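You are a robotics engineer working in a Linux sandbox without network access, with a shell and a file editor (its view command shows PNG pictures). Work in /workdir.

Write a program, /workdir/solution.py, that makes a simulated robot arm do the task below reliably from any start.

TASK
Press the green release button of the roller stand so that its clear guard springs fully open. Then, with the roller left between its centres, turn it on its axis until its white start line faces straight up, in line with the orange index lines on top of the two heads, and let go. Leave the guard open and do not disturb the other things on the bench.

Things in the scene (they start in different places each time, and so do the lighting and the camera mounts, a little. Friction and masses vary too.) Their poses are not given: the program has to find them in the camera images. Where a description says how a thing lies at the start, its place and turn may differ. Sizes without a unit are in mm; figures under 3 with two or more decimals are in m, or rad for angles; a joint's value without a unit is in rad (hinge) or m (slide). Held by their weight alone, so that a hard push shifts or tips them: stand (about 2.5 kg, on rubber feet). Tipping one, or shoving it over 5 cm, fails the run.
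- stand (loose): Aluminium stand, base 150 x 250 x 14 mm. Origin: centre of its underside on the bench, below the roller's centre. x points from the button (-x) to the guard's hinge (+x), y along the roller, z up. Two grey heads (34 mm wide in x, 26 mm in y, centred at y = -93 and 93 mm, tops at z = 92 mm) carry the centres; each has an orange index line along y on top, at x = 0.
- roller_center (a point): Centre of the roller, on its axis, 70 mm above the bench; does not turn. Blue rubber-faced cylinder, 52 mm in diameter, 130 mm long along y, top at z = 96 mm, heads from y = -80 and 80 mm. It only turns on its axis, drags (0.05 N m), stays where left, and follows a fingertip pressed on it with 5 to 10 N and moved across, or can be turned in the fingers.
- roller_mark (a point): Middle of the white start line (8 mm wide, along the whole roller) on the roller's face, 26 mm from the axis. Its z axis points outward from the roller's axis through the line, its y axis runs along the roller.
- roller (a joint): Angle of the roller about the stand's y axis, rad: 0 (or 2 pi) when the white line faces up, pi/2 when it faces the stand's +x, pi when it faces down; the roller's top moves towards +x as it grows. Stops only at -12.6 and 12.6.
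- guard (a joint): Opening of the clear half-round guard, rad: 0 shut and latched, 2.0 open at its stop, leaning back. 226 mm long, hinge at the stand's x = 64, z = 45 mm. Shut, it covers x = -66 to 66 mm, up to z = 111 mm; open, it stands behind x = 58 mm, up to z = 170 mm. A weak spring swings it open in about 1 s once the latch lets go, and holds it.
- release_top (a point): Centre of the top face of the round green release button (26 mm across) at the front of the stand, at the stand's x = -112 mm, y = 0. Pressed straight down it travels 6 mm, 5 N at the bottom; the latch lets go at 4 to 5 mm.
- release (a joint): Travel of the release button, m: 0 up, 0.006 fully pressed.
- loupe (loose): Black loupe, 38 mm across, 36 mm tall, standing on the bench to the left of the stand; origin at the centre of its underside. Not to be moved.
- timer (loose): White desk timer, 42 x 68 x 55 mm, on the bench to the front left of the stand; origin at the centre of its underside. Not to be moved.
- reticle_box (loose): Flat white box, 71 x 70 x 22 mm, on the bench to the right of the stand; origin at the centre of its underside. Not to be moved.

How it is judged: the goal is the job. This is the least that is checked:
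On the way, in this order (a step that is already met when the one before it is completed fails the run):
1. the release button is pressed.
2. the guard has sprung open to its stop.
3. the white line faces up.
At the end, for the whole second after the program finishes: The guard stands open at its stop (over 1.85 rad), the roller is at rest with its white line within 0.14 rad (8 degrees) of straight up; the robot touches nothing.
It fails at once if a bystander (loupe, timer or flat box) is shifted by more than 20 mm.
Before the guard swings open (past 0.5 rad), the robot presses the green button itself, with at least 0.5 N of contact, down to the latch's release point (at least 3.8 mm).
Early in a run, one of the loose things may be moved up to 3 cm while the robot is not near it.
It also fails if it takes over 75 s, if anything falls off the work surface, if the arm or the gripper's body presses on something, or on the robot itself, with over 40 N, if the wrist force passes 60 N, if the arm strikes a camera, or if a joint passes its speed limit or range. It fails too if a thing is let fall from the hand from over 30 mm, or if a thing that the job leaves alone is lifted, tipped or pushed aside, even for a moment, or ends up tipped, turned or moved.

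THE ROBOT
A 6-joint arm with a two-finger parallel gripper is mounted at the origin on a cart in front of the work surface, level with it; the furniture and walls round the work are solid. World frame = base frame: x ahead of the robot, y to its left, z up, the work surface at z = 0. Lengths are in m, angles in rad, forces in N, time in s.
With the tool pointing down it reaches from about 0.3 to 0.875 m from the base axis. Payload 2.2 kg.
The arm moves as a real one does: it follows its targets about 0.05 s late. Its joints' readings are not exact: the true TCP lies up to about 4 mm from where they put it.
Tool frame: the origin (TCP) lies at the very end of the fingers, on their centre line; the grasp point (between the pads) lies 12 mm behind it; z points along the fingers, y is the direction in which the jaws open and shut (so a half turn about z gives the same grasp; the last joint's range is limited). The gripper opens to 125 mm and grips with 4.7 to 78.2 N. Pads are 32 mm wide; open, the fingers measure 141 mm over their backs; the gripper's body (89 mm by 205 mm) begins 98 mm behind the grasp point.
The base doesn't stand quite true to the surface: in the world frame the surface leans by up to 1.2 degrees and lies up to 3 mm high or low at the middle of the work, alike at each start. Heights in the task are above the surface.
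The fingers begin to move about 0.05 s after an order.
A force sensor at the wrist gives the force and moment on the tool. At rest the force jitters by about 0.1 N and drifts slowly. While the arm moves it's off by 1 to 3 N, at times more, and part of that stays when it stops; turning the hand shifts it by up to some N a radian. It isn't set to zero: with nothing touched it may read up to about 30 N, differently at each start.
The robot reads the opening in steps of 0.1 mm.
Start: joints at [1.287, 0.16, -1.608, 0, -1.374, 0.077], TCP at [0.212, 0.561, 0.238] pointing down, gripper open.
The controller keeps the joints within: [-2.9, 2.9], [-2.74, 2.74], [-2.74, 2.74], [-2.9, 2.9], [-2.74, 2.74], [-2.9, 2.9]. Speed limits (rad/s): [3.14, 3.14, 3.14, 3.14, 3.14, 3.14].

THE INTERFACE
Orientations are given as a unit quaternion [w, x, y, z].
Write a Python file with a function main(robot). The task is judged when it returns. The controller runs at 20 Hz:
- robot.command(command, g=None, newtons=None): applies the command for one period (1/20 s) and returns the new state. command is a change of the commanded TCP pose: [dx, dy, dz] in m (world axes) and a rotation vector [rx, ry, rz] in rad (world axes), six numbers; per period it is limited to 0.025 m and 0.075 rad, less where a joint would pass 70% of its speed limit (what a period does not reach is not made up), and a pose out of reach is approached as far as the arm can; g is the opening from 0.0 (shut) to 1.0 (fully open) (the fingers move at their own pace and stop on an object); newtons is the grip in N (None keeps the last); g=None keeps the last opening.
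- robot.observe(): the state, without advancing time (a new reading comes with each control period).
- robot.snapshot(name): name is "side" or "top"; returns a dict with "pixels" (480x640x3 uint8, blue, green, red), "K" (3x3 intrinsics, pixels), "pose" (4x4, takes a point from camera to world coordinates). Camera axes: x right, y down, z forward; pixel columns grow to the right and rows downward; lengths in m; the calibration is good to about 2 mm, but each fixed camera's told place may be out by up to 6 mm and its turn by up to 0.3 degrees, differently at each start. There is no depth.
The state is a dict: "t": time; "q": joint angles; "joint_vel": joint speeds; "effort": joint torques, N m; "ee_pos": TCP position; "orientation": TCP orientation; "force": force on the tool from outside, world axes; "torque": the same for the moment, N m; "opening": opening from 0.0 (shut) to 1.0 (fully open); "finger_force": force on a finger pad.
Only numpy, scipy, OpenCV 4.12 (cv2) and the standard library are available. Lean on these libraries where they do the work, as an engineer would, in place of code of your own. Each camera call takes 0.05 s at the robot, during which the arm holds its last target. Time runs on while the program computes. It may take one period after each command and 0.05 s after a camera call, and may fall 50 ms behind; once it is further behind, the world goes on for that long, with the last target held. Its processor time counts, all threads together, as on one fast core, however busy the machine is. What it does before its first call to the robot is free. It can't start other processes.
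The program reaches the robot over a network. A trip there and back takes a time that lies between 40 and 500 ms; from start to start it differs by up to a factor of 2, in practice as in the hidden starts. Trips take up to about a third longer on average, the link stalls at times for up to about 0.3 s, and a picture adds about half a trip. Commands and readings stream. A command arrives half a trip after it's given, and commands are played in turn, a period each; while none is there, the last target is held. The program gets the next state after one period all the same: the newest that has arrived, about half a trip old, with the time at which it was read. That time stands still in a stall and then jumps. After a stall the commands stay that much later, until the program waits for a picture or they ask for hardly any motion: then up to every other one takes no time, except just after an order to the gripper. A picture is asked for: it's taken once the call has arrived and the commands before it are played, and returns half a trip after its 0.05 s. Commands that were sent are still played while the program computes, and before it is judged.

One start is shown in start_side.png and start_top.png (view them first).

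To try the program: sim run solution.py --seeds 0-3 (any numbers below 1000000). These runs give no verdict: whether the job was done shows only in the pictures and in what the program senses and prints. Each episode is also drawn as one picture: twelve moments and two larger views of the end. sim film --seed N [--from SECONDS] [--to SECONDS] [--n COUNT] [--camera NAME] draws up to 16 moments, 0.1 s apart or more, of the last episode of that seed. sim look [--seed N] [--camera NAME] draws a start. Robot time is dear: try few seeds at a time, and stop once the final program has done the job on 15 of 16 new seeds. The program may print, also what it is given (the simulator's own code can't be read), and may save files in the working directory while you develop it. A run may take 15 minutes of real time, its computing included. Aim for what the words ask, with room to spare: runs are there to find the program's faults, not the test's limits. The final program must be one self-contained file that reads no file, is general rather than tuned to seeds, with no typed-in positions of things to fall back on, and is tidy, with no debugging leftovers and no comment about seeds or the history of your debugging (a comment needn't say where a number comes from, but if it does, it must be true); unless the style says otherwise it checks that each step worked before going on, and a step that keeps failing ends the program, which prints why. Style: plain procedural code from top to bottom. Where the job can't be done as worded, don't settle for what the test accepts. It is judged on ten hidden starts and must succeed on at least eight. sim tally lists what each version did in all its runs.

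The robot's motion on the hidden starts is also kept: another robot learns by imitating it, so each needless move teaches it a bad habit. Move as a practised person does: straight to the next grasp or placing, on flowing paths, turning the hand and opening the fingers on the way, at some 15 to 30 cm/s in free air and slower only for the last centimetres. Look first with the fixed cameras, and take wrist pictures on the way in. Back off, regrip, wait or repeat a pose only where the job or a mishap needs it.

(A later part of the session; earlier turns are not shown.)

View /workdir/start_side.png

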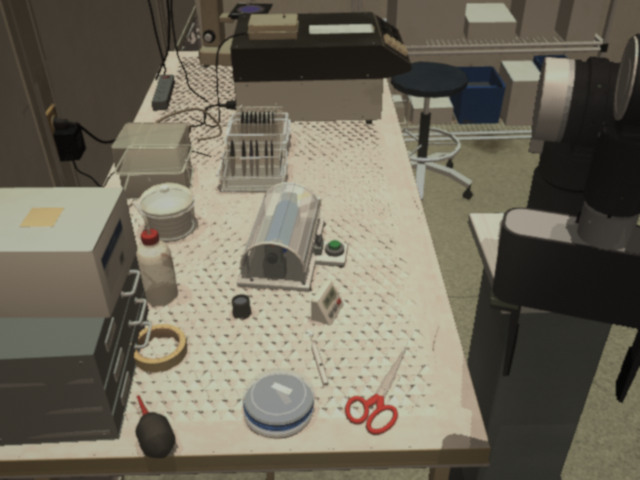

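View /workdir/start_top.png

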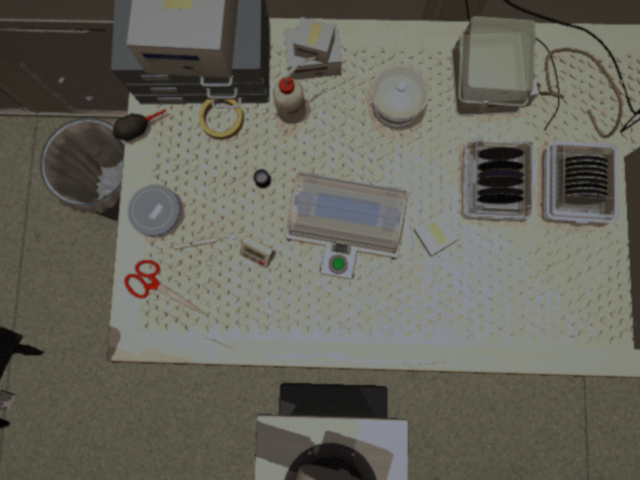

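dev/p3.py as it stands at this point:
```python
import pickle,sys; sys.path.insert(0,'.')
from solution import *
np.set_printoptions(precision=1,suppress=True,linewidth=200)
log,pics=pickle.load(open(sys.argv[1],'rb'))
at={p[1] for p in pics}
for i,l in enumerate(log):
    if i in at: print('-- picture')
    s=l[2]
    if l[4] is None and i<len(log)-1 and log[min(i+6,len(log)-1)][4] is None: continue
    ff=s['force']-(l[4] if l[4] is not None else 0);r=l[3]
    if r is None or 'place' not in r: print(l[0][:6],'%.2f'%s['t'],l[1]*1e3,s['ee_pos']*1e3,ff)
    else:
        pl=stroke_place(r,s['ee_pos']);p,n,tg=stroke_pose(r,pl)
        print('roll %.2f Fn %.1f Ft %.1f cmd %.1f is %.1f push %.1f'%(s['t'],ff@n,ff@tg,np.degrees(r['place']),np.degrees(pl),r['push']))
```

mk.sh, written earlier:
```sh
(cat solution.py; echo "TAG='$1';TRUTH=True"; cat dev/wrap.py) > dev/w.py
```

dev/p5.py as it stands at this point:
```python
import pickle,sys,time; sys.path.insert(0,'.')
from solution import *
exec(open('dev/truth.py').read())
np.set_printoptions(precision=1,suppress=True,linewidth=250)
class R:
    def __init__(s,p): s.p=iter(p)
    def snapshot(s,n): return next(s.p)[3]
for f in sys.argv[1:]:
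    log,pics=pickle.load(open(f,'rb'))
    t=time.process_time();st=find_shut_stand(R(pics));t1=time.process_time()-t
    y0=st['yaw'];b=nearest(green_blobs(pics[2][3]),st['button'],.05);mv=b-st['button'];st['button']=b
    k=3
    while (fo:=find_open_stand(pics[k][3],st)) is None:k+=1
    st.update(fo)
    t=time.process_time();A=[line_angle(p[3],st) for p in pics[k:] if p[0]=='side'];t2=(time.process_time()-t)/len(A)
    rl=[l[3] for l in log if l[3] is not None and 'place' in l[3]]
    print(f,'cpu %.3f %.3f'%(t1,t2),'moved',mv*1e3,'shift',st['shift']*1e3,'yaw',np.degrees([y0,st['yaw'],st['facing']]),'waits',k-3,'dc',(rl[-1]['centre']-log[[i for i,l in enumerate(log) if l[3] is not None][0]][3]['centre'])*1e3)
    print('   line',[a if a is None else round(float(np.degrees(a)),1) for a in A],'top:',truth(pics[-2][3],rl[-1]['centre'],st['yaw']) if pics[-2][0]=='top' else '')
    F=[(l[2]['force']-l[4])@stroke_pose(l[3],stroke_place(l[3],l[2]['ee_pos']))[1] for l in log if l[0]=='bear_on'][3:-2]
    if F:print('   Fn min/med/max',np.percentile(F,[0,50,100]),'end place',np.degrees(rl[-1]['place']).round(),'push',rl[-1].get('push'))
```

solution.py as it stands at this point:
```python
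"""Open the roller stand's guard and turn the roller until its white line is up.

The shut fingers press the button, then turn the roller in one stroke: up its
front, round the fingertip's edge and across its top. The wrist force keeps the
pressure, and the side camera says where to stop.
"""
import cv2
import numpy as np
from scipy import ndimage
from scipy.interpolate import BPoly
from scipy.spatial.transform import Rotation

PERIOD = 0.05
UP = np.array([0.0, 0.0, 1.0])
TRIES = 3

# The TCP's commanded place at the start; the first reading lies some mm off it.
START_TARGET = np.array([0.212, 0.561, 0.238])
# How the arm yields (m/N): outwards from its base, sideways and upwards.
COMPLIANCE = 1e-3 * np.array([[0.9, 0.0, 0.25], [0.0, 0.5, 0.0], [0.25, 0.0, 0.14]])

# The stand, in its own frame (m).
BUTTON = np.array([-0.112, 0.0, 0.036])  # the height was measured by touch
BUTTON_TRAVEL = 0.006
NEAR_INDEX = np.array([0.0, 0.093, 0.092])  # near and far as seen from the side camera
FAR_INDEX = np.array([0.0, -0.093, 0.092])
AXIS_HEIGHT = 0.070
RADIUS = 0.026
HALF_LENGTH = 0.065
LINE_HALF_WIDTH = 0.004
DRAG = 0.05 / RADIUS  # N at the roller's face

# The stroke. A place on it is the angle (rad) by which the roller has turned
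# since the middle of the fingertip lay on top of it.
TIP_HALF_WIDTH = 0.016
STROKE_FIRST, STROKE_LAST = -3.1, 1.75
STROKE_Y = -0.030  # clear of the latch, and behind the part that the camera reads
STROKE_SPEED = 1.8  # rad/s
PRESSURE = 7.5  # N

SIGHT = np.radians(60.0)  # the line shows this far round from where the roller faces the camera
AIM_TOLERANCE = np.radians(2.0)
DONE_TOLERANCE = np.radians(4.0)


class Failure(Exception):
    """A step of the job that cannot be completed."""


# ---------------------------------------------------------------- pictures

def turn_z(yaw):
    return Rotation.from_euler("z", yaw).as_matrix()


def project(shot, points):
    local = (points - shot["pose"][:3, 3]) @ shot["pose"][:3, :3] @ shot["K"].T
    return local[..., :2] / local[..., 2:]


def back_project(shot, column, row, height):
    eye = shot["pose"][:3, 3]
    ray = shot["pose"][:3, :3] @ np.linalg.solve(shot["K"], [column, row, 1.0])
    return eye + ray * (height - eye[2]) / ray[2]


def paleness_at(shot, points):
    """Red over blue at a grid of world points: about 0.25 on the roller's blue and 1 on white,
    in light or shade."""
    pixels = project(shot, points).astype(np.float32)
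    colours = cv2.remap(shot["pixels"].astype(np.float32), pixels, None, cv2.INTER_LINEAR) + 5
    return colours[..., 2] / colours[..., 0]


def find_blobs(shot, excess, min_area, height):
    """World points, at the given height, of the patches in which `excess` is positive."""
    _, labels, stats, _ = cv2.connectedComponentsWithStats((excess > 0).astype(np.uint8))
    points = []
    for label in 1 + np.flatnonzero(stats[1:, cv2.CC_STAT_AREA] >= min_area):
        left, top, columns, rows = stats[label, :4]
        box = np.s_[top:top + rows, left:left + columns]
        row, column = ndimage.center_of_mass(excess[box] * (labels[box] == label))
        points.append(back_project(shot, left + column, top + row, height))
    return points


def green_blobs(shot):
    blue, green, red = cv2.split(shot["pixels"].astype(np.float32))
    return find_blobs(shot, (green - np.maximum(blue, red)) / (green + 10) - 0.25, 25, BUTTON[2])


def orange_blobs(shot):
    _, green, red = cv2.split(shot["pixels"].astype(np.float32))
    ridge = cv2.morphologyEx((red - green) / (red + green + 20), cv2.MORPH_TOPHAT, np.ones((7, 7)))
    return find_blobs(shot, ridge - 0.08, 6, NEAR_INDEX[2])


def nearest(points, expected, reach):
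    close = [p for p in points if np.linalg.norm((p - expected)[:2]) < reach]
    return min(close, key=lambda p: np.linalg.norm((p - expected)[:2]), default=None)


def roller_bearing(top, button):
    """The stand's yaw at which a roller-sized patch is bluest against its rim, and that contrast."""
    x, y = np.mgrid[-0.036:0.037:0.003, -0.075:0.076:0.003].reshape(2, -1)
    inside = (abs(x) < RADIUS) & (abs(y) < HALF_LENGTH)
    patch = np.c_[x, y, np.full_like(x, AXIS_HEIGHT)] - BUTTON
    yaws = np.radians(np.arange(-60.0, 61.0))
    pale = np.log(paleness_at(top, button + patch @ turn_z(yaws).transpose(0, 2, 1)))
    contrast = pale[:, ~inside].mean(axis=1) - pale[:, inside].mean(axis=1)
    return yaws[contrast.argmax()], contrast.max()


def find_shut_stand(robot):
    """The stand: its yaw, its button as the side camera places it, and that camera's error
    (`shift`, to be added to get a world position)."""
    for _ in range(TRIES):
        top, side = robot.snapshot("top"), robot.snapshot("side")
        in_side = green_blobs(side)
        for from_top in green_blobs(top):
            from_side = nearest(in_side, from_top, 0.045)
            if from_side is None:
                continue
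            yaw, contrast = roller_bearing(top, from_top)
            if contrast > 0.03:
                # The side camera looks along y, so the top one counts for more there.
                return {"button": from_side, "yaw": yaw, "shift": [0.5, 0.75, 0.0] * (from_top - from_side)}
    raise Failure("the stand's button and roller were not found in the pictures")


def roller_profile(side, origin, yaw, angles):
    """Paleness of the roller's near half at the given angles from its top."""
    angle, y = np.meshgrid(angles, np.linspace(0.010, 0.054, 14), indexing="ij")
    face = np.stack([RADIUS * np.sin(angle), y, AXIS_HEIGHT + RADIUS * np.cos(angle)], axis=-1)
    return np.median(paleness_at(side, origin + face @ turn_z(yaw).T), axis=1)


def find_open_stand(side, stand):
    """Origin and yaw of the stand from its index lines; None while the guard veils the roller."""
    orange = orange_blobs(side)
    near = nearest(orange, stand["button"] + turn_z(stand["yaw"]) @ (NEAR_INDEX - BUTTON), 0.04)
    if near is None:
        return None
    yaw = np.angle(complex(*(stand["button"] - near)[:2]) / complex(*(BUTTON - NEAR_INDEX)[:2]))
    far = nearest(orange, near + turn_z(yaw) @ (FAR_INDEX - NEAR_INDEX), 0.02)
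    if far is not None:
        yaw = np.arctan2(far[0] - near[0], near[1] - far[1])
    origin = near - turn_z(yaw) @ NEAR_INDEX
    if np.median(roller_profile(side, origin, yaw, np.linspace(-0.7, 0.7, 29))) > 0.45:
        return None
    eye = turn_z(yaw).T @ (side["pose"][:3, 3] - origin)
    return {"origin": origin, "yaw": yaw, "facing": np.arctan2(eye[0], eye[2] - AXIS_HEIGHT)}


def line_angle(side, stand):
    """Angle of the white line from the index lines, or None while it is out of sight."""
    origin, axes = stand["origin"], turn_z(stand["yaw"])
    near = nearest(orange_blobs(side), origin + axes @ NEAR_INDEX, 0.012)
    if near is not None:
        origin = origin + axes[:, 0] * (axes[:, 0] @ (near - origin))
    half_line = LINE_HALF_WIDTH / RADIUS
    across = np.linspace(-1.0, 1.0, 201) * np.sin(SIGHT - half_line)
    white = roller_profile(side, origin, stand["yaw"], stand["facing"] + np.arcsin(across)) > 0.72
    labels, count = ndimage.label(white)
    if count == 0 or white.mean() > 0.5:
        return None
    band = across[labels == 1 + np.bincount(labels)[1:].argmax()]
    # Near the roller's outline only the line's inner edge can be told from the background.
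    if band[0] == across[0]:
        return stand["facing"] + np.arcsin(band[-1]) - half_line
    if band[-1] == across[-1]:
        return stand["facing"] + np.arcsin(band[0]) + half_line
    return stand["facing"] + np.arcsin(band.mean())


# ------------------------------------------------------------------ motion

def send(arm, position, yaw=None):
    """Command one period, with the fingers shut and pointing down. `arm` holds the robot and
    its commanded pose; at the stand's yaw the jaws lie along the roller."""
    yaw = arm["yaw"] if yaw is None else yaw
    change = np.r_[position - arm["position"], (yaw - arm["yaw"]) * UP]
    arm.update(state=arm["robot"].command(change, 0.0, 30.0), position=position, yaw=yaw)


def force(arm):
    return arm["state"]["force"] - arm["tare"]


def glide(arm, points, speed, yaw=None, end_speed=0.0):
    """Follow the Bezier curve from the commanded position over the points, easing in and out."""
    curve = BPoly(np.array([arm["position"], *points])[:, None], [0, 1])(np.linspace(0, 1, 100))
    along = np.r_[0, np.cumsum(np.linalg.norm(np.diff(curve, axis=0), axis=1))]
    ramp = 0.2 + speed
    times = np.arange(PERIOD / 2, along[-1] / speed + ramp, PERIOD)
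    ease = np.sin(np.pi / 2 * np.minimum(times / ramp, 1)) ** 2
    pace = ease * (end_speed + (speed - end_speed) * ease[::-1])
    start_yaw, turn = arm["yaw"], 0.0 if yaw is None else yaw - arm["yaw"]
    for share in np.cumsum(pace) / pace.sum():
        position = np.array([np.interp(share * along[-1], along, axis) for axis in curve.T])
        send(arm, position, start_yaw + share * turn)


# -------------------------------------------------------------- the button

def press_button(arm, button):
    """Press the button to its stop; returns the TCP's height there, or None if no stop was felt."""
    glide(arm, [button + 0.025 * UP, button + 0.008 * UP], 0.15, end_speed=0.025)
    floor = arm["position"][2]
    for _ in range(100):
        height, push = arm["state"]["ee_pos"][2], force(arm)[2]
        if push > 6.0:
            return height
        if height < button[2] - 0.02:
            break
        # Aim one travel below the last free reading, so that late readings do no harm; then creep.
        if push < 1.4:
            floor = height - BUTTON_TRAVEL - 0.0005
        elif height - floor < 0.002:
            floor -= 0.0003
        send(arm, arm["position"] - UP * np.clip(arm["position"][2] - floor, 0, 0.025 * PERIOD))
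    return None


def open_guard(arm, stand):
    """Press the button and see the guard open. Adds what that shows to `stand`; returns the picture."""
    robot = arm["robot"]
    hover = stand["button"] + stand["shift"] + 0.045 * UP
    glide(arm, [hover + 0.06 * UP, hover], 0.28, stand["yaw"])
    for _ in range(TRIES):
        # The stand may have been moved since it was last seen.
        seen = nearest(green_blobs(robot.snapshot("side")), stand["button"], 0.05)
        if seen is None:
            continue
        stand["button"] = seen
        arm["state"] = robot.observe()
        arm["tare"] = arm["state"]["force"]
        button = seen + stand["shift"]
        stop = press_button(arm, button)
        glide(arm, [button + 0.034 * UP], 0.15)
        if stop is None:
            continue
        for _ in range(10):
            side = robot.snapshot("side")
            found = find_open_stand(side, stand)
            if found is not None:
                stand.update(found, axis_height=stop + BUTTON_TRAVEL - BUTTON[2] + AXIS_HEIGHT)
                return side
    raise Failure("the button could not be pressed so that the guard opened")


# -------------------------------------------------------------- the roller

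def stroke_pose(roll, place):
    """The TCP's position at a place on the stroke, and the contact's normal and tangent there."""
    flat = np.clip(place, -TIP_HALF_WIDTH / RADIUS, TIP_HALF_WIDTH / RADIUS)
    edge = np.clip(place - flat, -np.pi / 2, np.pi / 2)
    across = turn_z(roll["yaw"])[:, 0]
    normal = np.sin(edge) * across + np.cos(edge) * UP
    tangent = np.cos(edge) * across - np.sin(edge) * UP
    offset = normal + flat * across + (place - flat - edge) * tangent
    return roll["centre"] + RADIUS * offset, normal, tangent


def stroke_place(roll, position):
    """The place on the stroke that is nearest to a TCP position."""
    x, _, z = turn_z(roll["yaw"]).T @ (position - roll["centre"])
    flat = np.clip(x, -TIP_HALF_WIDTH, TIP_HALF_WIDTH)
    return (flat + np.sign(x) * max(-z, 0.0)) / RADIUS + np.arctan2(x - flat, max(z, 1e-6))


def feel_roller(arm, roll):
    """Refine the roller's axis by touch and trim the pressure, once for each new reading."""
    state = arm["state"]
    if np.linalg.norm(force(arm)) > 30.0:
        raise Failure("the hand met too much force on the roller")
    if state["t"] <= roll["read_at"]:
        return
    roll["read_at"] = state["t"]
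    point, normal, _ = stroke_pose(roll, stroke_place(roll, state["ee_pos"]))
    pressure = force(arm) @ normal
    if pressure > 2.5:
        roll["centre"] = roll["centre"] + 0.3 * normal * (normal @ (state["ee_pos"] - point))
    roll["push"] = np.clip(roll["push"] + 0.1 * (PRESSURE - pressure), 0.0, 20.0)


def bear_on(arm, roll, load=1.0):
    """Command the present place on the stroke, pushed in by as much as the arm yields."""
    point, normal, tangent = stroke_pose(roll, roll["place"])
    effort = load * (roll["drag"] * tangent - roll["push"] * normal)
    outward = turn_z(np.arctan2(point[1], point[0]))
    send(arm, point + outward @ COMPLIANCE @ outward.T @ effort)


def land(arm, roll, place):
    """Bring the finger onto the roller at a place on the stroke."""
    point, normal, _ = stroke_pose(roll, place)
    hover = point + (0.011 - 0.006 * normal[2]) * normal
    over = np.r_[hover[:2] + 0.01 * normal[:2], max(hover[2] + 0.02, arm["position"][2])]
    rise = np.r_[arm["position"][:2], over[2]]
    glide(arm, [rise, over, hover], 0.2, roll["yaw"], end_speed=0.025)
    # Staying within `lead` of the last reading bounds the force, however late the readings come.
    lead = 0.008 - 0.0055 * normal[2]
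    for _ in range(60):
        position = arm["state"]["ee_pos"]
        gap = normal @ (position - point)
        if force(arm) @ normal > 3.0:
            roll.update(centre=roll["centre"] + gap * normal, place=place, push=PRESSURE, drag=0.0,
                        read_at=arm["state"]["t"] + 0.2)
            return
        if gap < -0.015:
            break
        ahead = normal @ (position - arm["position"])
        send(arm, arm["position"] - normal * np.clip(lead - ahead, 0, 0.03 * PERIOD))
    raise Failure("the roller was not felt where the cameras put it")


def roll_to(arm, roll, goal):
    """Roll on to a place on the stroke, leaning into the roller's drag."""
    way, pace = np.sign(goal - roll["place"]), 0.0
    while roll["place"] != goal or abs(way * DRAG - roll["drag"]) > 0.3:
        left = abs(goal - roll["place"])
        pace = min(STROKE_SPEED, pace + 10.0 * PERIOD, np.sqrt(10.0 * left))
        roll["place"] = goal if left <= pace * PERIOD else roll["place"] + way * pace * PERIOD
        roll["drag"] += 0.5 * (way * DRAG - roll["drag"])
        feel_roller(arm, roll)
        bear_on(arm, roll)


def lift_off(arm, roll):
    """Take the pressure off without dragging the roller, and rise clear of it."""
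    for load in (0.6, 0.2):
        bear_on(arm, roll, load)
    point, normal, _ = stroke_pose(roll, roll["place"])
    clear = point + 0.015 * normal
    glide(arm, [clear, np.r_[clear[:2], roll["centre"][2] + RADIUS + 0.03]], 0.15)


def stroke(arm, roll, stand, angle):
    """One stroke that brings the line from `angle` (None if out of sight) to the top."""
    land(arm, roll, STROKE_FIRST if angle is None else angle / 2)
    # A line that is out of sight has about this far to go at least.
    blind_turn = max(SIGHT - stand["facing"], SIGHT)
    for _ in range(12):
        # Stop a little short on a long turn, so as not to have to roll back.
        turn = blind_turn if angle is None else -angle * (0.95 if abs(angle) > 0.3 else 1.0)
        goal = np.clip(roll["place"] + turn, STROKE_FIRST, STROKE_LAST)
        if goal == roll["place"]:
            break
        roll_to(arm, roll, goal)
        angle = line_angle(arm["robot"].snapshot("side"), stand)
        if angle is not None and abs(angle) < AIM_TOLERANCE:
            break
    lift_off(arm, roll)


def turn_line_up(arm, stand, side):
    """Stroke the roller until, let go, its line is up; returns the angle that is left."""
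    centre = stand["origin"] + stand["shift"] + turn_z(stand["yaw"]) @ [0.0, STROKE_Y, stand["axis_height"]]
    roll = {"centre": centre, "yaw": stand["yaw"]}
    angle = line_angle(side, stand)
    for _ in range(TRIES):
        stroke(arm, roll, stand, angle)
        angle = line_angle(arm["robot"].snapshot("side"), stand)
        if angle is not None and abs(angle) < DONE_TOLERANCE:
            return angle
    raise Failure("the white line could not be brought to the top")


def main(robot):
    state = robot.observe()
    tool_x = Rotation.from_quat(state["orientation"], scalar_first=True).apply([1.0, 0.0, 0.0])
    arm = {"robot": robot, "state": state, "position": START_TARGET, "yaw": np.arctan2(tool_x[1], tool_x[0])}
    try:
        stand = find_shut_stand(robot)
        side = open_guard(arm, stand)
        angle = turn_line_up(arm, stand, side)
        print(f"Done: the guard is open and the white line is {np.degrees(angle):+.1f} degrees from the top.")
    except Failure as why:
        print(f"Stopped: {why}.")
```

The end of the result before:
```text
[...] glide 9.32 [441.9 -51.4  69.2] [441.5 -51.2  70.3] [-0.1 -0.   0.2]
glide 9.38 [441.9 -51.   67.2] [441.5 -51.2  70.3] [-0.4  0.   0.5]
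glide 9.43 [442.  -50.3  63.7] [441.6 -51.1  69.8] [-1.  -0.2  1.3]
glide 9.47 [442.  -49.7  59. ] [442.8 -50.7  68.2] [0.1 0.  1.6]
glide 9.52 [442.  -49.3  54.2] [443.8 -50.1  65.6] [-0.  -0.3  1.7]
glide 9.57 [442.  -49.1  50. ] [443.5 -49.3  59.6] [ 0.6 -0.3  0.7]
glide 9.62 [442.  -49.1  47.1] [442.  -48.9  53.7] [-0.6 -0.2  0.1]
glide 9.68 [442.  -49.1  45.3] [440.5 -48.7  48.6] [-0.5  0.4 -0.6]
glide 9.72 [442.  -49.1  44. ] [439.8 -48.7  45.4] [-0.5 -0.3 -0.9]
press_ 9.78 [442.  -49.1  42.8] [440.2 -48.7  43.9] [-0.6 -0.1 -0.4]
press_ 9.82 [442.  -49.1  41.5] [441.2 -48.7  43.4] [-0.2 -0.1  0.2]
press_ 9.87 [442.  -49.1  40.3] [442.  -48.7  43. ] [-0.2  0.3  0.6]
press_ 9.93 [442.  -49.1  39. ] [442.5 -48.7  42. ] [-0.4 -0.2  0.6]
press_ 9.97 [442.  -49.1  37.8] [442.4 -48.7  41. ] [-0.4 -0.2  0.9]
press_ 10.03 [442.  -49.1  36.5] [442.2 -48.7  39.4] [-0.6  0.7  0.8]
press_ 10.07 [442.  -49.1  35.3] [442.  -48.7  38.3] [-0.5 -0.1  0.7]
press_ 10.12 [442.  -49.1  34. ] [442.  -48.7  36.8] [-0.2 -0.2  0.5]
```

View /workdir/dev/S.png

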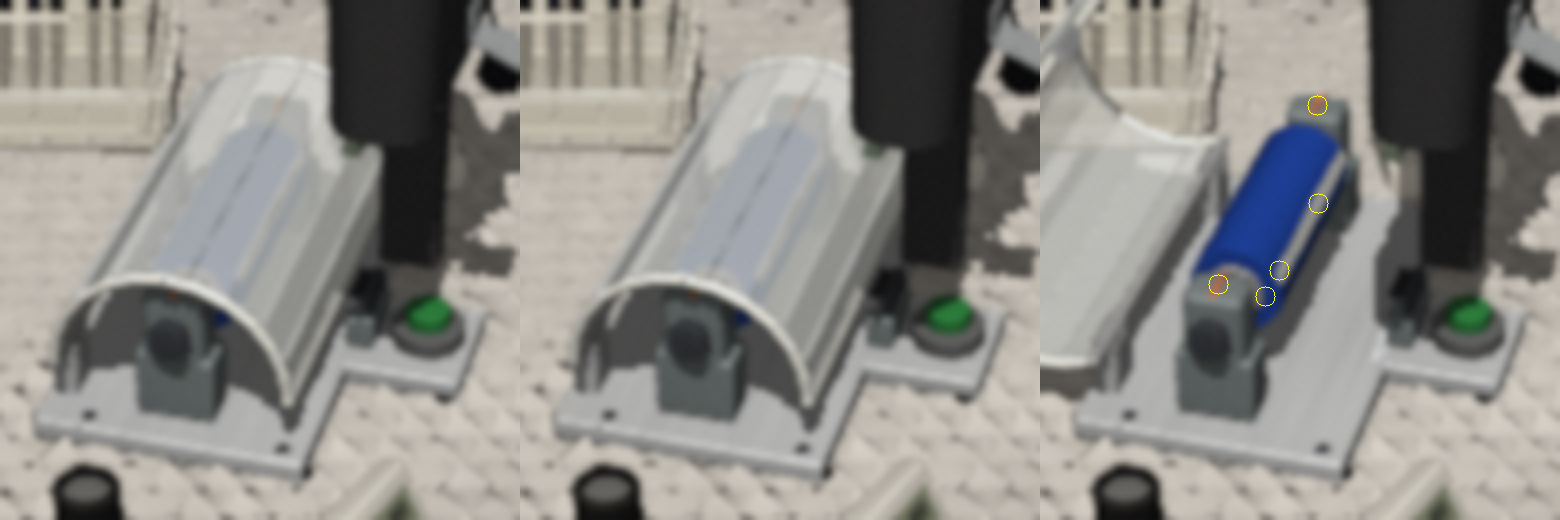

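```bash
cd /workdir; python3 - <<'E'
s=open('solution.py').read()
def rep(a,b):
    global s
    assert s.count(a)==1,a
    s=s.replace(a,b)
rep("STROKE_FIRST, STROKE_LAST = -3.1, 1.75\nSTROKE_Y = -0.030","STROKE_FIRST, STROKE_LAST = -3.55, 1.75\nSTROKE_Y = -0.038")
rep("PRESSURE = 7.5  # N\n","PRESSURE = 7.5  # N\nSTICTION = np.radians(2.0)  # what the arm's friction swallows of a small onward turn\n")
rep("AIM_TOLERANCE = np.radians(2.0)\nDONE_TOLERANCE = np.radians(4.0)","AIM_TOLERANCE = np.radians(2.5)\nDONE_TOLERANCE = np.radians(4.5)")
rep("""    ridge = cv2.morphologyEx((red - green) / (red + green + 20), cv2.MORPH_TOPHAT, np.ones((7, 7)))
""","""    redness = np.maximum(red - green, 0) / (red + green + 20)
    ridge = cv2.morphologyEx(redness, cv2.MORPH_TOPHAT, np.ones((7, 7)))
""")
rep("""    hover = stand["button"] + stand["shift"] + 0.045 * UP
""","""    # The wide fingertip presses off centre, to miss the latch's housing behind the button.
    aside = turn_z(stand["yaw"]) @ [-0.008, 0.0, 0.0]
    hover = stand["button"] + stand["shift"] + aside + 0.045 * UP
""")
rep("""    for _ in range(TRIES):
        # The stand may""","""    for attempt in range(TRIES):
        # The stand may""")
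rep("""button = seen + stand["shift"]\n""","""button = seen + stand["shift"] + (1 + attempt / 2) * aside\n""")
a=s.index("def feel_roller");b=s.index("def roll_to")
s=s[:a]+'''def arm_yield(position, effort):
    """How far the command must lead the TCP for the finger to exert `effort`."""
    outward = turn_z(np.arctan2(position[1], position[0]))
    return outward @ COMPLIANCE @ outward.T @ effort


def feel_roller(arm, roll):
    """Refine the roller's axis by touch and trim the pressure, once for each new reading."""
    state = arm["state"]
    if np.linalg.norm(force(arm)) > 30.0:
        raise Failure("the hand met too much force on the roller")
    if state["t"] <= roll["read_at"]:
        return
    roll["read_at"] = state["t"]
    point, normal, _ = stroke_pose(roll, stroke_place(roll, state["ee_pos"]))
    pressure = force(arm) @ normal
    if pressure > 2.5:
        roll["centre"] = roll["centre"] + 0.3 * normal * (normal @ (state["ee_pos"] - point))
    softness = max(normal @ arm_yield(point, normal), COMPLIANCE[2, 2])
    roll["trim"] = np.clip(roll["trim"] + 0.1 * (pressure - PRESSURE) * softness * normal, -0.005, 0.005)


def bear_on(arm, roll, load=1.0):
    """Command the present place on the stroke, pushed in by as much as the arm yields."""
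    point, normal, tangent = stroke_pose(roll, roll["place"])
    send(arm, point + roll["trim"] + load * arm_yield(point, roll["drag"] * tangent - PRESSURE * normal))


def land(arm, roll, place):
    """Bring the finger against the roller's front, at a place on the stroke."""
    point, normal, _ = stroke_pose(roll, place)
    hover = point + 0.012 * normal
    over = np.r_[hover[:2] + 0.008 * normal[:2], max(hover[2], arm["position"][2])]
    glide(arm, [over, over, hover], 0.2, roll["yaw"], end_speed=0.03)
    for _ in range(60):
        position = arm["state"]["ee_pos"]
        gap = normal @ (position - point)
        if force(arm) @ normal > 3.0:
            # The pressure is left a moment to build up before it is trimmed.
            roll.update(centre=roll["centre"] + gap * normal, place=place, drag=0.0, trim=np.zeros(3),
                        read_at=arm["state"]["t"] + 0.2)
            return
        if gap < -0.018:
            break
        # Staying within 8 mm of the last reading bounds the force, however late the readings come.
        ahead = normal @ (position - arm["position"])
        send(arm, arm["position"] - normal * np.clip(0.008 - ahead, 0, 0.03 * PERIOD))
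    raise Failure("the roller was not felt where the cameras put it")


'''+s[b:]
rep("clear = point + 0.015 * normal",'clear = point + roll["trim"] + 0.015 * normal')
rep("""    land(arm, roll, STROKE_FIRST if angle is None else angle / 2)
""","""    # A known turn is made low on the roller's front, with some room to spare below it.
    land(arm, roll, STROKE_FIRST if angle is None else STROKE_FIRST + 0.4 + max(angle, 0.0))
""")
rep("""        # Stop a little short on a long turn, so as not to have to roll back.
        turn = blind_turn if angle is None else -angle * (0.95 if abs(angle) > 0.3 else 1.0)
""","""        turn = blind_turn if angle is None else -angle
        if abs(turn) < 3 * STICTION and turn * roll["drag"] > 0:
            turn += np.sign(turn) * STICTION
""")
open('solution.py','w').write(s)
E
sed -i "s/rl\[-1\].get('push')/rl[-1]['trim']*1e3/" dev/p5.py; sed -i "s/push %.1f/trim %s/; s/r\['push'\]/r['trim']*1e3/" dev/p3.py
sh dev/mk.sh c; sim run dev/w.py --seeds 2,5,6,7,8,9; python3 dev/p5.py dev/r_c_*
```

```text
seed 2: ran (11.44 s)
  peaks (forces smoothed over 0.04 s; joint_speed as a share of its limit): {'wrist_N': 10.24, 'joint_speed': 0.28}
  printed:
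    Done: the guard is open and the white line is +3.8 degrees from the top.
    /workdir/dev/r_c_6048.pkl t 8.6
seed 5: ran (14.42 s)
  peaks (forces smoothed over 0.04 s; joint_speed as a share of its limit): {'wrist_N': 12.75, 'joint_speed': 0.23}
  printed:
    Done: the guard is open and the white line is +0.1 degrees from the top.
    /workdir/dev/r_c_9406.pkl t 11.4333
seed 6: ran (15.48 s)
  peaks (forces smoothed over 0.04 s; joint_speed as a share of its limit): {'wrist_N': 10.59, 'joint_speed': 0.24}
  printed:
    Done: the guard is open and the white line is +2.4 degrees from the top.
    /workdir/dev/r_c_87213.pkl t 12.5917
seed 7: ran (14.83 s)
  peaks (forces smoothed over 0.04 s; joint_speed as a share of its limit): {'wrist_N': 11.14, 'joint_speed': 0.24}
  printed:
    Done: the guard is open and the white line is +2.7 degrees from the top.
    /workdir/dev/r_c_56320.pkl t 11.8917
seed 8: ran (14.64 s)
  peaks (forces smoothed over 0.04 s; joint_speed as a share of its limit): {'wrist_N': 10.76, 'joint_speed': 0.23}
  printed:
    Done: the guard is open and the white line is -1.6 degrees from the top.
    /workdir/dev/r_c_98069.pkl t 11.7333
seed 9: ran (14.35 s)
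  peaks (forces smoothed over 0.04 s; joint_speed as a share of its limit): {'wrist_N': 11.79, 'joint_speed': 0.22}
  printed:
    Done: the guard is open and the white line is +3.2 degrees from the top.
    /workdir/dev/r_c_85402.pkl t 11.3917
seed 2 drawn, picture: /workdir/pics/film_19_2.png
seed 5 drawn, picture: /workdir/pics/film_19_5.png
seed 6 drawn, picture: /workdir/pics/film_19_6.png
seed 7 drawn, picture: /workdir/pics/film_19_7.png
seed 8 drawn, picture: /workdir/pics/film_19_8.png
seed 9 drawn, picture: /workdir/pics/film_19_9.png
6 run
dev/r_c_56320.pkl cpu 0.038 0.010 moved [1.8 3.4 0. ] shift [ 0.  -4.5  0. ] yaw [-13.  -13.2 -25.4] waits 0 dc [-5.1  1.2 -2. ]
   line [None, None, None, -39.4, 1.0, 2.7, 3.3] top: (np.float64(3.6), np.float64(-13.3))
   Fn min/med/max [3.1 6.7 7.8] end place 92.0 push [ 0.  -0.  -1.6]
dev/r_c_6048.pkl cpu 0.031 0.009 moved [-0.2  0.1  0. ] shift [ -2.3 -16.5   0. ] yaw [-16.  -15.9 -24.6] waits 0 dc [-7.9  2.2 -0.1]
   line [-64.9, -3.1, 0.1, 3.8, 3.8] top: (np.float64(4.7), np.float64(-16.3))
   Fn min/med/max [6.5 7.5 9. ] end place -111.0 push [ 0.1 -0.   0. ]
dev/r_c_85402.pkl cpu 0.021 0.006 moved [1.4 0.4 0. ] shift [  1.2 -14.9   0. ] yaw [11.  11.3  6.4] waits 0 dc [-4.3 -0.9  0.1]
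   line [None, None, None, -43.9, -2.6, 0.6, 3.2, 3.2] top: (np.float64(3.9), np.float64(11.2))
   Fn min/med/max [2.6 6.5 9.3] end place 25.0 push [ 0.5  0.1 -0.8]
dev/r_c_87213.pkl cpu 0.018 0.006 moved [0.2 0.9 0. ] shift [ 0.4 -8.6  0. ] yaw [ -5.   -4.9 -14.9] waits 0 dc [-2.3  0.2 -2.5]
   line [None, None, None, -68.2, -7.5, -0.4, 2.4, 2.1] top: (np.float64(2.2), np.float64(-4.3))
   Fn min/med/max [3.  6.9 9. ] end place 97.0 push [-0.1  0.  -1.4]
dev/r_c_9406.pkl cpu 0.017 0.005 moved [0.5 2.3 0. ] shift [-1.2 -4.   0. ] yaw [ 7.   7.9 11.1] waits 0 dc [1.  0.1 0.3]
   line [None, None, None, -29.1, -1.2, 0.1, -0.8] top: (np.float64(-0.7), np.float64(7.9))
   Fn min/med/max [3.9 7.2 9.2] end place 6.0 push [ 1.   0.1 -0.4]
dev/r_c_98069.pkl cpu 0.020 0.006 moved [0.1 5.4 0. ] shift [0.8 5.6 0. ] yaw [11.  11.2 10.8] waits 0 dc [2.5 0.5 0.1]
   line [None, None, None, None, -2.0, -1.6, -1.6] top: (np.float64(-1.6), np.float64(11.7))
   Fn min/med/max [2.8 6.6 9.3] end place 37.0 push [ 0.6  0.1 -0.7]
```

```bash
cd /workdir; for f in 6048 85402 87213; do echo == $f; python3 dev/p3.py dev/r_c_$f.pkl | tail -58 | head -32; done; python3 dev/p3.py dev/r_c_87213.pkl | grep -A75 -m1 land | cut -c1-80
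```

View /workdir/pics/film_19_6.png

```text
== 6048
glide 5.49 [435.6 -51.7  70. ] [433.  -48.9  70. ] [-0.5  0.3 -0.3]
glide 5.54 [437.7 -54.6  70. ] [433.4 -49.2  69.8] [-1.2  1.  -0.4]
glide 5.59 [440.9 -58.9  70. ] [434.9 -50.9  70.1] [-1.   1.5 -0.2]
glide 5.64 [445.  -64.6  70. ] [437.3 -54.   70.3] [-0.6  1.7 -0.3]
glide 5.68 [449.8 -71.2  69.9] [440.1 -57.9  70.4] [-0.1  0.8 -0.5]
glide 5.74 [455.  -78.4  69.8] [445.1 -65.   70.4] [-0.2  0.5  0.1]
glide 5.78 [460.3 -85.7  69.6] [449.5 -71.   70.3] [-0.3  0.6  0.3]
glide 5.84 [465.6 -92.8  69.1] [456.  -80.   70.1] [-0.  -0.   0.5]
glide 5.89 [471.  -99.9  67.9] [461.4 -87.6  69.6] [ 0.5 -1.   0.1]
glide 5.94 [ 476.  -106.    65.5] [466.8 -95.   68.9] [-0.4 -0.6 -0.1]
glide 5.98 [ 480.  -109.9   61. ] [ 471.4 -101.    67.9] [ 0.  -0.4  0.3]
glide 6.04 [ 482.4 -111.5   55.8] [ 478.  -108.4   65.1] [ 0.2 -0.8  1.7]
glide 6.09 [ 483.9 -112.1   51.7] [ 482.5 -112.4   60.6] [ 1.1 -2.1  1. ]
glide 6.14 [ 484.8 -112.4   48.8] [ 483.8 -113.6   54.8] [ 1.  -1.1 -0.6]
glide 6.19 [ 485.4 -112.5   46.9] [ 482.8 -113.2   49.5] [-0.5  0.1 -1.7]
glide 6.24 [ 485.8 -112.6   45.6] [ 482.8 -113.1   46.7] [-1.   0.1 -1.9]
land 6.29 [ 487.3 -113.1   45.6] [ 484.7 -113.6   46. ] [ 0.5 -0.7 -0.2]
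land 6.33 [ 488.7 -113.5   45.6] [ 485.7 -113.5   45.7] [ 1.  -0.2 -0.2]
land 6.39 [ 490.2 -113.9   45.6] [ 486.  -113.3   45.3] [-1.2  0.4 -1.3]
land 6.44 [ 491.6 -114.3   45.6] [ 488.1 -113.7   45.7] [-0.2  0.1 -0.2]
land 6.49 [ 493.  -114.7   45.6] [ 488.2 -113.7   45.7] [-5.   0.2  2. ]
roll 6.54 Fn 6.9 Ft 2.1 cmd -179.0 is -180.9 trim [0. 0. 0.]
roll 6.59 Fn 7.7 Ft -0.2 cmd -176.2 is -181.4 trim [0. 0. 0.]
roll 6.63 Fn 8.6 Ft -3.2 cmd -171.9 is -179.9 trim [0. 0. 0.]
roll 6.68 Fn 9.0 Ft -2.5 cmd -166.7 is -176.5 trim [0. 0. 0.]
roll 6.74 Fn 7.1 Ft -3.2 cmd -161.6 is -172.7 trim [0. 0. 0.]
roll 6.79 Fn 7.4 Ft -2.8 cmd -156.4 is -167.7 trim [ 0. -0. -0.]
roll 6.84 Fn 7.7 Ft -2.0 cmd -151.3 is -161.9 trim [ 0. -0. -0.]
roll 6.89 Fn 7.5 Ft -2.0 cmd -146.1 is -156.6 trim [ 0. -0. -0.]
roll 6.93 Fn 7.6 Ft -2.0 cmd -140.9 is -152.3 trim [ 0. -0. -0.]
roll 6.98 Fn 7.4 Ft -2.0 cmd -135.8 is -147.0 trim [ 0. -0. -0.]
roll 7.04 Fn 7.6 Ft -2.4 cmd -130.6 is -140.9 trim [ 0. -0. -0.]
== 85402
roll 7.93 Fn 6.3 Ft -2.9 cmd -124.5 is -139.8 trim [-0.4 -0.1  0. ]
roll 7.98 Fn 6.5 Ft -2.5 cmd -119.3 is -134.7 trim [-0.3 -0.1  0. ]
roll 8.03 Fn 6.5 Ft -1.9 cmd -114.2 is -128.8 trim [-0.2 -0.   0. ]
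roll 8.08 Fn 5.8 Ft -2.1 cmd -109.0 is -122.9 trim [-0.1 -0.   0. ]
roll 8.13 Fn 6.4 Ft -2.3 cmd -103.9 is -117.3 trim [ 0.1  0.  -0. ]
roll 8.18 Fn 6.0 Ft -2.3 cmd -98.7 is -111.9 trim [ 0.1  0.  -0. ]
roll 8.23 Fn 6.0 Ft -2.5 cmd -94.0 is -106.5 trim [ 0.2  0.  -0. ]
roll 8.28 Fn 6.0 Ft -2.0 cmd -90.1 is -100.9 trim [ 0.3  0.1 -0.1]
roll 8.33 Fn 7.2 Ft -2.3 cmd -87.0 is -95.5 trim [ 0.4  0.1 -0.1]
roll 8.38 Fn 7.1 Ft -2.2 cmd -84.7 is -90.1 trim [ 0.4  0.1 -0.1]
roll 8.43 Fn 7.2 Ft -2.5 cmd -83.4 is -84.7 trim [ 0.4  0.1 -0.1]
-- picture
roll 8.64 Fn 7.7 Ft -1.4 cmd -82.0 is -76.0 trim [ 0.4  0.1 -0.1]
roll 8.69 Fn 7.6 Ft -1.6 cmd -79.1 is -76.0 trim [ 0.4  0.1 -0.1]
roll 8.74 Fn 7.3 Ft -2.1 cmd -74.8 is -76.0 trim [ 0.4  0.1 -0.1]
roll 8.79 Fn 7.2 Ft -2.6 cmd -69.6 is -75.5 trim [ 0.4  0.1 -0.1]
roll 8.84 Fn 6.5 Ft -2.8 cmd -64.5 is -73.3 trim [ 0.4  0.1 -0.1]
roll 8.89 Fn 5.8 Ft -2.2 cmd -59.3 is -68.6 trim [ 0.5  0.1 -0.2]
roll 8.94 Fn 4.7 Ft -2.5 cmd -54.2 is -62.2 trim [ 0.5  0.1 -0.2]
roll 8.99 Fn 3.5 Ft -1.9 cmd -49.0 is -55.6 trim [ 0.5  0.1 -0.2]
roll 9.04 Fn 2.6 Ft -2.4 cmd -43.9 is -50.0 trim [ 0.5  0.1 -0.3]
roll 9.09 Fn 2.7 Ft -2.6 cmd -38.7 is -45.7 trim [ 0.5  0.1 -0.3]
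roll 9.14 Fn 6.2 Ft -3.4 cmd -34.0 is -42.0 trim [ 0.5  0.1 -0.4]
roll 9.19 Fn 5.7 Ft -2.3 cmd -30.1 is -36.4 trim [ 0.5  0.1 -0.4]
roll 9.24 Fn 6.1 Ft -2.4 cmd -27.0 is -31.9 trim [ 0.5  0.1 -0.4]
roll 9.29 Fn 6.5 Ft -2.4 cmd -24.7 is -27.9 trim [ 0.5  0.1 -0.5]
roll 9.34 Fn 5.9 Ft -2.2 cmd -23.4 is -24.3 trim [ 0.5  0.1 -0.5]
-- picture
roll 9.56 Fn 5.4 Ft -1.9 cmd -22.0 is -19.0 trim [ 0.5  0.1 -0.5]
roll 9.61 Fn 5.6 Ft -2.0 cmd -19.1 is -19.0 trim [ 0.5  0.1 -0.5]
roll 9.66 Fn 4.9 Ft -2.4 cmd -14.8 is -18.9 trim [ 0.5  0.1 -0.5]
roll 9.71 Fn 5.4 Ft -3.2 cmd -9.6 is -18.2 trim [ 0.5  0.1 -0.6]
== 87213
roll 9.22 Fn 4.2 Ft -2.0 cmd -52.2 is -47.8 trim [ 0.3 -0.  -0.2]
roll 9.27 Fn 4.3 Ft -1.9 cmd -49.4 is -47.8 trim [ 0.3 -0.  -0.2]
roll 9.31 Fn 4.4 Ft -2.2 cmd -45.1 is -47.8 trim [ 0.3 -0.  -0.3]
roll 9.36 Fn 4.3 Ft -2.8 cmd -39.9 is -47.3 trim [ 0.3 -0.  -0.3]
roll 9.42 Fn 4.9 Ft -2.5 cmd -34.8 is -44.2 trim [ 0.3 -0.  -0.4]
roll 9.47 Fn 9.0 Ft -4.2 cmd -29.6 is -39.6 trim [ 0.3 -0.  -0.4]
roll 9.52 Fn 8.0 Ft -2.4 cmd -24.4 is -32.4 trim [ 0.3 -0.  -0.4]
roll 9.57 Fn 8.6 Ft -3.1 cmd -19.3 is -27.0 trim [ 0.3 -0.  -0.4]
roll 9.62 Fn 8.5 Ft -2.5 cmd -14.1 is -21.3 trim [ 0.3 -0.  -0.4]
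roll 9.67 Fn 7.5 Ft -2.5 cmd -9.0 is -16.4 trim [ 0.3 -0.  -0.4]
roll 9.72 Fn 6.9 Ft -2.8 cmd -3.8 is -11.6 trim [ 0.3 -0.  -0.4]
roll 9.77 Fn 7.1 Ft -2.9 cmd 1.3 is -6.6 trim [ 0.3 -0.  -0.4]
roll 9.82 Fn 7.0 Ft -3.0 cmd 6.5 is -1.7 trim [ 0.3 -0.  -0.4]
roll 9.87 Fn 6.8 Ft -3.0 cmd 11.1 is 3.3 trim [ 0.3 -0.  -0.4]
roll 9.92 Fn 7.2 Ft -3.1 cmd 14.9 is 8.4 trim [ 0.3 -0.  -0.4]
roll 9.97 Fn 7.0 Ft -2.7 cmd 17.9 is 13.3 trim [ 0.3 -0.  -0.4]
roll 10.02 Fn 7.2 Ft -2.3 cmd 20.1 is 17.4 trim [ 0.3 -0.  -0.4]
roll 10.07 Fn 7.5 Ft -2.6 cmd 21.2 is 20.5 trim [ 0.3 -0.  -0.4]
-- picture
roll 10.26 Fn 6.4 Ft -1.8 cmd 22.6 is 24.6 trim [ 0.3 -0.  -0.4]
roll 10.31 Fn 6.8 Ft -2.1 cmd 25.5 is 24.7 trim [ 0.3 -0.  -0.4]
roll 10.36 Fn 6.1 Ft -3.1 cmd 29.8 is 24.7 trim [ 0.3 -0.  -0.4]
roll 10.40 Fn 6.4 Ft -3.5 cmd 35.0 is 25.9 trim [ 0.3 -0.  -0.4]
roll 10.46 Fn 5.1 Ft -2.7 cmd 40.1 is 30.5 trim [ 0.3 -0.  -0.5]
roll 10.50 Fn 3.0 Ft -1.6 cmd 45.3 is 35.1 trim [ 0.3 -0.  -0.5]
roll 10.56 Fn 4.1 Ft -1.9 cmd 50.4 is 40.5 trim [ 0.3 -0.  -0.6]
roll 10.61 Fn 3.7 Ft -2.4 cmd 55.6 is 44.6 trim [ 0.3 -0.  -0.6]
roll 10.66 Fn 4.6 Ft -2.3 cmd 60.7 is 48.8 trim [ 0.3 -0.  -0.7]
roll 10.71 Fn 3.6 Ft -0.9 cmd 65.9 is 52.9 trim [ 0.3 -0.  -0.8]
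roll 10.76 Fn 5.1 Ft -3.1 cmd 71.1 is 56.0 trim [ 0.2 -0.  -0.9]
roll 10.81 Fn 5.2 Ft -2.1 cmd 76.2 is 61.5 trim [ 0.2 -0.  -1. ]
roll 10.86 Fn 6.2 Ft -2.4 cmd 80.5 is 67.4 trim [ 0.1 -0.  -1.1]
land 6.73 [553.6 -88.1  35. ] [551.5 -88.6  36.3] [0.5 0.4 0.3]
land 6.78 [555.1 -88.3  35. ] [552.  -88.4  35.5] [0.  0.7 0.5]
land 6.83 [556.6 -88.4  35. ] [551.8 -88.3  34.8] [-1.7  0.6 -0.3]
land 6.88 [558.1 -88.5  35. ] [553.6 -88.3  34.9] [-0.9  0.3 -0.2]
land 6.93 [559.6 -88.7  35. ] [556.3 -88.4  35.6] [-0.3  0.4  1.1]
land 6.98 [561.1 -88.8  35. ] [558.8 -88.5  36.1] [0.2 0.3 0.6]
land 7.03 [562.6 -88.9  35. ] [560.3 -88.5  36.1] [-0.3  0.5  0.3]
land 7.08 [564.1 -89.   35. ] [560.3 -88.5  35.9] [-3.7  0.4  2.4]
roll 7.13 Fn 5.4 Ft 2.6 cmd -202.0 is -202.6 trim [0. 0. 0.]
roll 7.18 Fn 6.6 Ft 1.4 cmd -199.1 is -204.0 trim [0. 0. 0.]
roll 7.23 Fn 9.2 Ft -2.1 cmd -194.8 is -203.2 trim [0. 0. 0.]
roll 7.28 Fn 6.9 Ft -2.5 cmd -189.6 is -200.7 trim [0. 0. 0.]
roll 7.33 Fn 6.4 Ft -1.4 cmd -184.5 is -196.6 trim [0. 0. 0.]
roll 7.38 Fn 5.7 Ft -2.4 cmd -179.3 is -192.3 trim [ 0.1 -0.  -0. ]
roll 7.43 Fn 6.0 Ft -1.9 cmd -174.2 is -186.9 trim [ 0.3 -0.  -0. ]
roll 7.48 Fn 6.8 Ft -1.8 cmd -169.0 is -181.3 trim [ 0.4 -0.  -0. ]
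roll 7.53 Fn 7.5 Ft -2.2 cmd -163.9 is -176.5 trim [ 0.5 -0.  -0. ]
roll 7.58 Fn 8.0 Ft -2.0 cmd -158.7 is -171.8 trim [ 0.5 -0.  -0. ]
roll 7.62 Fn 7.7 Ft -2.3 cmd -153.6 is -167.7 trim [ 0.4 -0.  -0. ]
roll 7.68 Fn 7.7 Ft -2.2 cmd -148.4 is -161.9 trim [ 0.4 -0.  -0. ]
roll 7.73 Fn 7.7 Ft -1.8 cmd -143.2 is -156.7 trim [ 0.4 -0.  -0. ]
roll 7.78 Fn 8.1 Ft -2.0 cmd -138.6 is -151.5 trim [ 0.4 -0.  -0. ]
roll 7.83 Fn 7.8 Ft -1.9 cmd -134.8 is -146.3 trim [ 0.3 -0.  -0. ]
roll 7.88 Fn 8.1 Ft -1.1 cmd -131.8 is -141.4 trim [ 0.3 -0.  -0. ]
roll 7.93 Fn 7.9 Ft -1.2 cmd -129.7 is -137.2 trim [ 0.2 -0.  -0. ]
roll 7.98 Fn 8.1 Ft -1.1 cmd -128.5 is -133.8 trim [ 0.2 -0.  -0. ]
-- picture
roll 8.18 Fn 8.3 Ft 0.1 cmd -127.1 is -129.7 trim [ 0.1 -0.  -0. ]
roll 8.22 Fn 8.0 Ft -0.4 cmd -124.2 is -129.7 trim [ 0.1 -0.  -0. ]
roll 8.28 Fn 7.3 Ft -1.8 cmd -119.9 is -129.4 trim [ 0. -0. -0.]
roll 8.32 Fn 7.0 Ft -1.7 cmd -114.8 is -127.6 trim [ 0. -0. -0.]
roll 8.38 Fn 7.2 Ft -2.0 cmd -109.6 is -123.7 trim [ 0.1 -0.  -0. ]
roll 8.43 Fn 6.9 Ft -2.0 cmd -104.5 is -118.2 trim [ 0.1 -0.  -0. ]
roll 8.47 Fn 7.2 Ft -2.0 cmd -99.3 is -112.2 trim [ 0.1 -0.  -0. ]
roll 8.53 Fn 7.5 Ft -2.2 cmd -94.2 is -106.5 trim [ 0.2 -0.  -0. ]
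roll 8.57 Fn 7.0 Ft -2.2 cmd -89.0 is -100.9 trim [ 0.2 -0.  -0. ]
roll 8.62 Fn 7.8 Ft -2.1 cmd -83.8 is -95.4 trim [ 0.2 -0.  -0. ]
roll 8.68 Fn 7.2 Ft -2.4 cmd -78.7 is -90.1 trim [ 0.2 -0.  -0. ]
roll 8.72 Fn 7.1 Ft -2.7 cmd -73.5 is -84.2 trim [ 0.2 -0.  -0. ]
roll 8.78 Fn 6.9 Ft -2.0 cmd -68.4 is -76.8 trim [ 0.2 -0.  -0. ]
roll 8.82 Fn 6.1 Ft -2.3 cmd -63.8 is -70.9 trim [ 0.2 -0.  -0. ]
roll 8.88 Fn 5.3 Ft -2.3 cmd -60.0 is -63.8 trim [ 0.2 -0.  -0.1]
roll 8.93 Fn 4.9 Ft -2.6 cmd -57.0 is -58.6 trim [ 0.2 -0.  -0.1]
roll 8.97 Fn 4.4 Ft -2.0 cmd -54.8 is -54.0 trim [ 0.2 -0.  -0.1]
roll 9.03 Fn 4.6 Ft -1.8 cmd -53.7 is -50.7 trim [ 0.3 -0.  -0.2]
-- picture
roll 9.22 Fn 4.2 Ft -2.0 cmd -52.2 is -47.8 trim [ 0.3 -0.  -0.2]
roll 9.27 Fn 4.3 Ft -1.9 cmd -49.4 is -47.8 trim [ 0.3 -0.  -0.2]
roll 9.31 Fn 4.4 Ft -2.2 cmd -45.1 is -47.8 trim [ 0.3 -0.  -0.3]
roll 9.36 Fn 4.3 Ft -2.8 cmd -39.9 is -47.3 trim [ 0.3 -0.  -0.3]
roll 9.42 Fn 4.9 Ft -2.5 cmd -34.8 is -44.2 trim [ 0.3 -0.  -0.4]
roll 9.47 Fn 9.0 Ft -4.2 cmd -29.6 is -39.6 trim [ 0.3 -0.  -0.4]
roll 9.52 Fn 8.0 Ft -2.4 cmd -24.4 is -32.4 trim [ 0.3 -0.  -0.4]
roll 9.57 Fn 8.6 Ft -3.1 cmd -19.3 is -27.0 trim [ 0.3 -0.  -0.4]
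roll 9.62 Fn 8.5 Ft -2.5 cmd -14.1 is -21.3 trim [ 0.3 -0.  -0.4]
roll 9.67 Fn 7.5 Ft -2.5 cmd -9.0 is -16.4 trim [ 0.3 -0.  -0.4]
roll 9.72 Fn 6.9 Ft -2.8 cmd -3.8 is -11.6 trim [ 0.3 -0.  -0.4]
roll 9.77 Fn 7.1 Ft -2.9 cmd 1.3 is -6.6 trim [ 0.3 -0.  -0.4]
roll 9.82 Fn 7.0 Ft -3.0 cmd 6.5 is -1.7 trim [ 0.3 -0.  -0.4]
roll 9.87 Fn 6.8 Ft -3.0 cmd 11.1 is 3.3 trim [ 0.3 -0.  -0.4]
roll 9.92 Fn 7.2 Ft -3.1 cmd 14.9 is 8.4 trim [ 0.3 -0.  -0.4]
roll 9.97 Fn 7.0 Ft -2.7 cmd 17.9 is 13.3 trim [ 0.3 -0.  -0.4]
roll 10.02 Fn 7.2 Ft -2.3 cmd 20.1 is 17.4 trim [ 0.3 -0.  -0.4]
roll 10.07 Fn 7.5 Ft -2.6 cmd 21.2 is 20.5 trim [ 0.3 -0.  -0.4]
-- picture
roll 10.26 Fn 6.4 Ft -1.8 cmd 22.6 is 24.6 trim [ 0.3 -0.  -0.4]
roll 10.31 Fn 6.8 Ft -2.1 cmd 25.5 is 24.7 trim [ 0.3 -0.  -0.4]
roll 10.36 Fn 6.1 Ft -3.1 cmd 29.8 is 24.7 trim [ 0.3 -0.  -0.4]
roll 10.40 Fn 6.4 Ft -3.5 cmd 35.0 is 25.9 trim [ 0.3 -0.  -0.4]
roll 10.46 Fn 5.1 Ft -2.7 cmd 40.1 is 30.5 trim [ 0.3 -0.  -0.5]
roll 10.50 Fn 3.0 Ft -1.6 cmd 45.3 is 35.1 trim [ 0.3 -0.  -0.5]
roll 10.56 Fn 4.1 Ft -1.9 cmd 50.4 is 40.5 trim [ 0.3 -0.  -0.6]
roll 10.61 Fn 3.7 Ft -2.4 cmd 55.6 is 44.6 trim [ 0.3 -0.  -0.6]
roll 10.66 Fn 4.6 Ft -2.3 cmd 60.7 is 48.8 trim [ 0.3 -0.  -0.7]
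roll 10.71 Fn 3.6 Ft -0.9 cmd 65.9 is 52.9 trim [ 0.3 -0.  -0.8]
roll 10.76 Fn 5.1 Ft -3.1 cmd 71.1 is 56.0 trim [ 0.2 -0.  -0.9]
```

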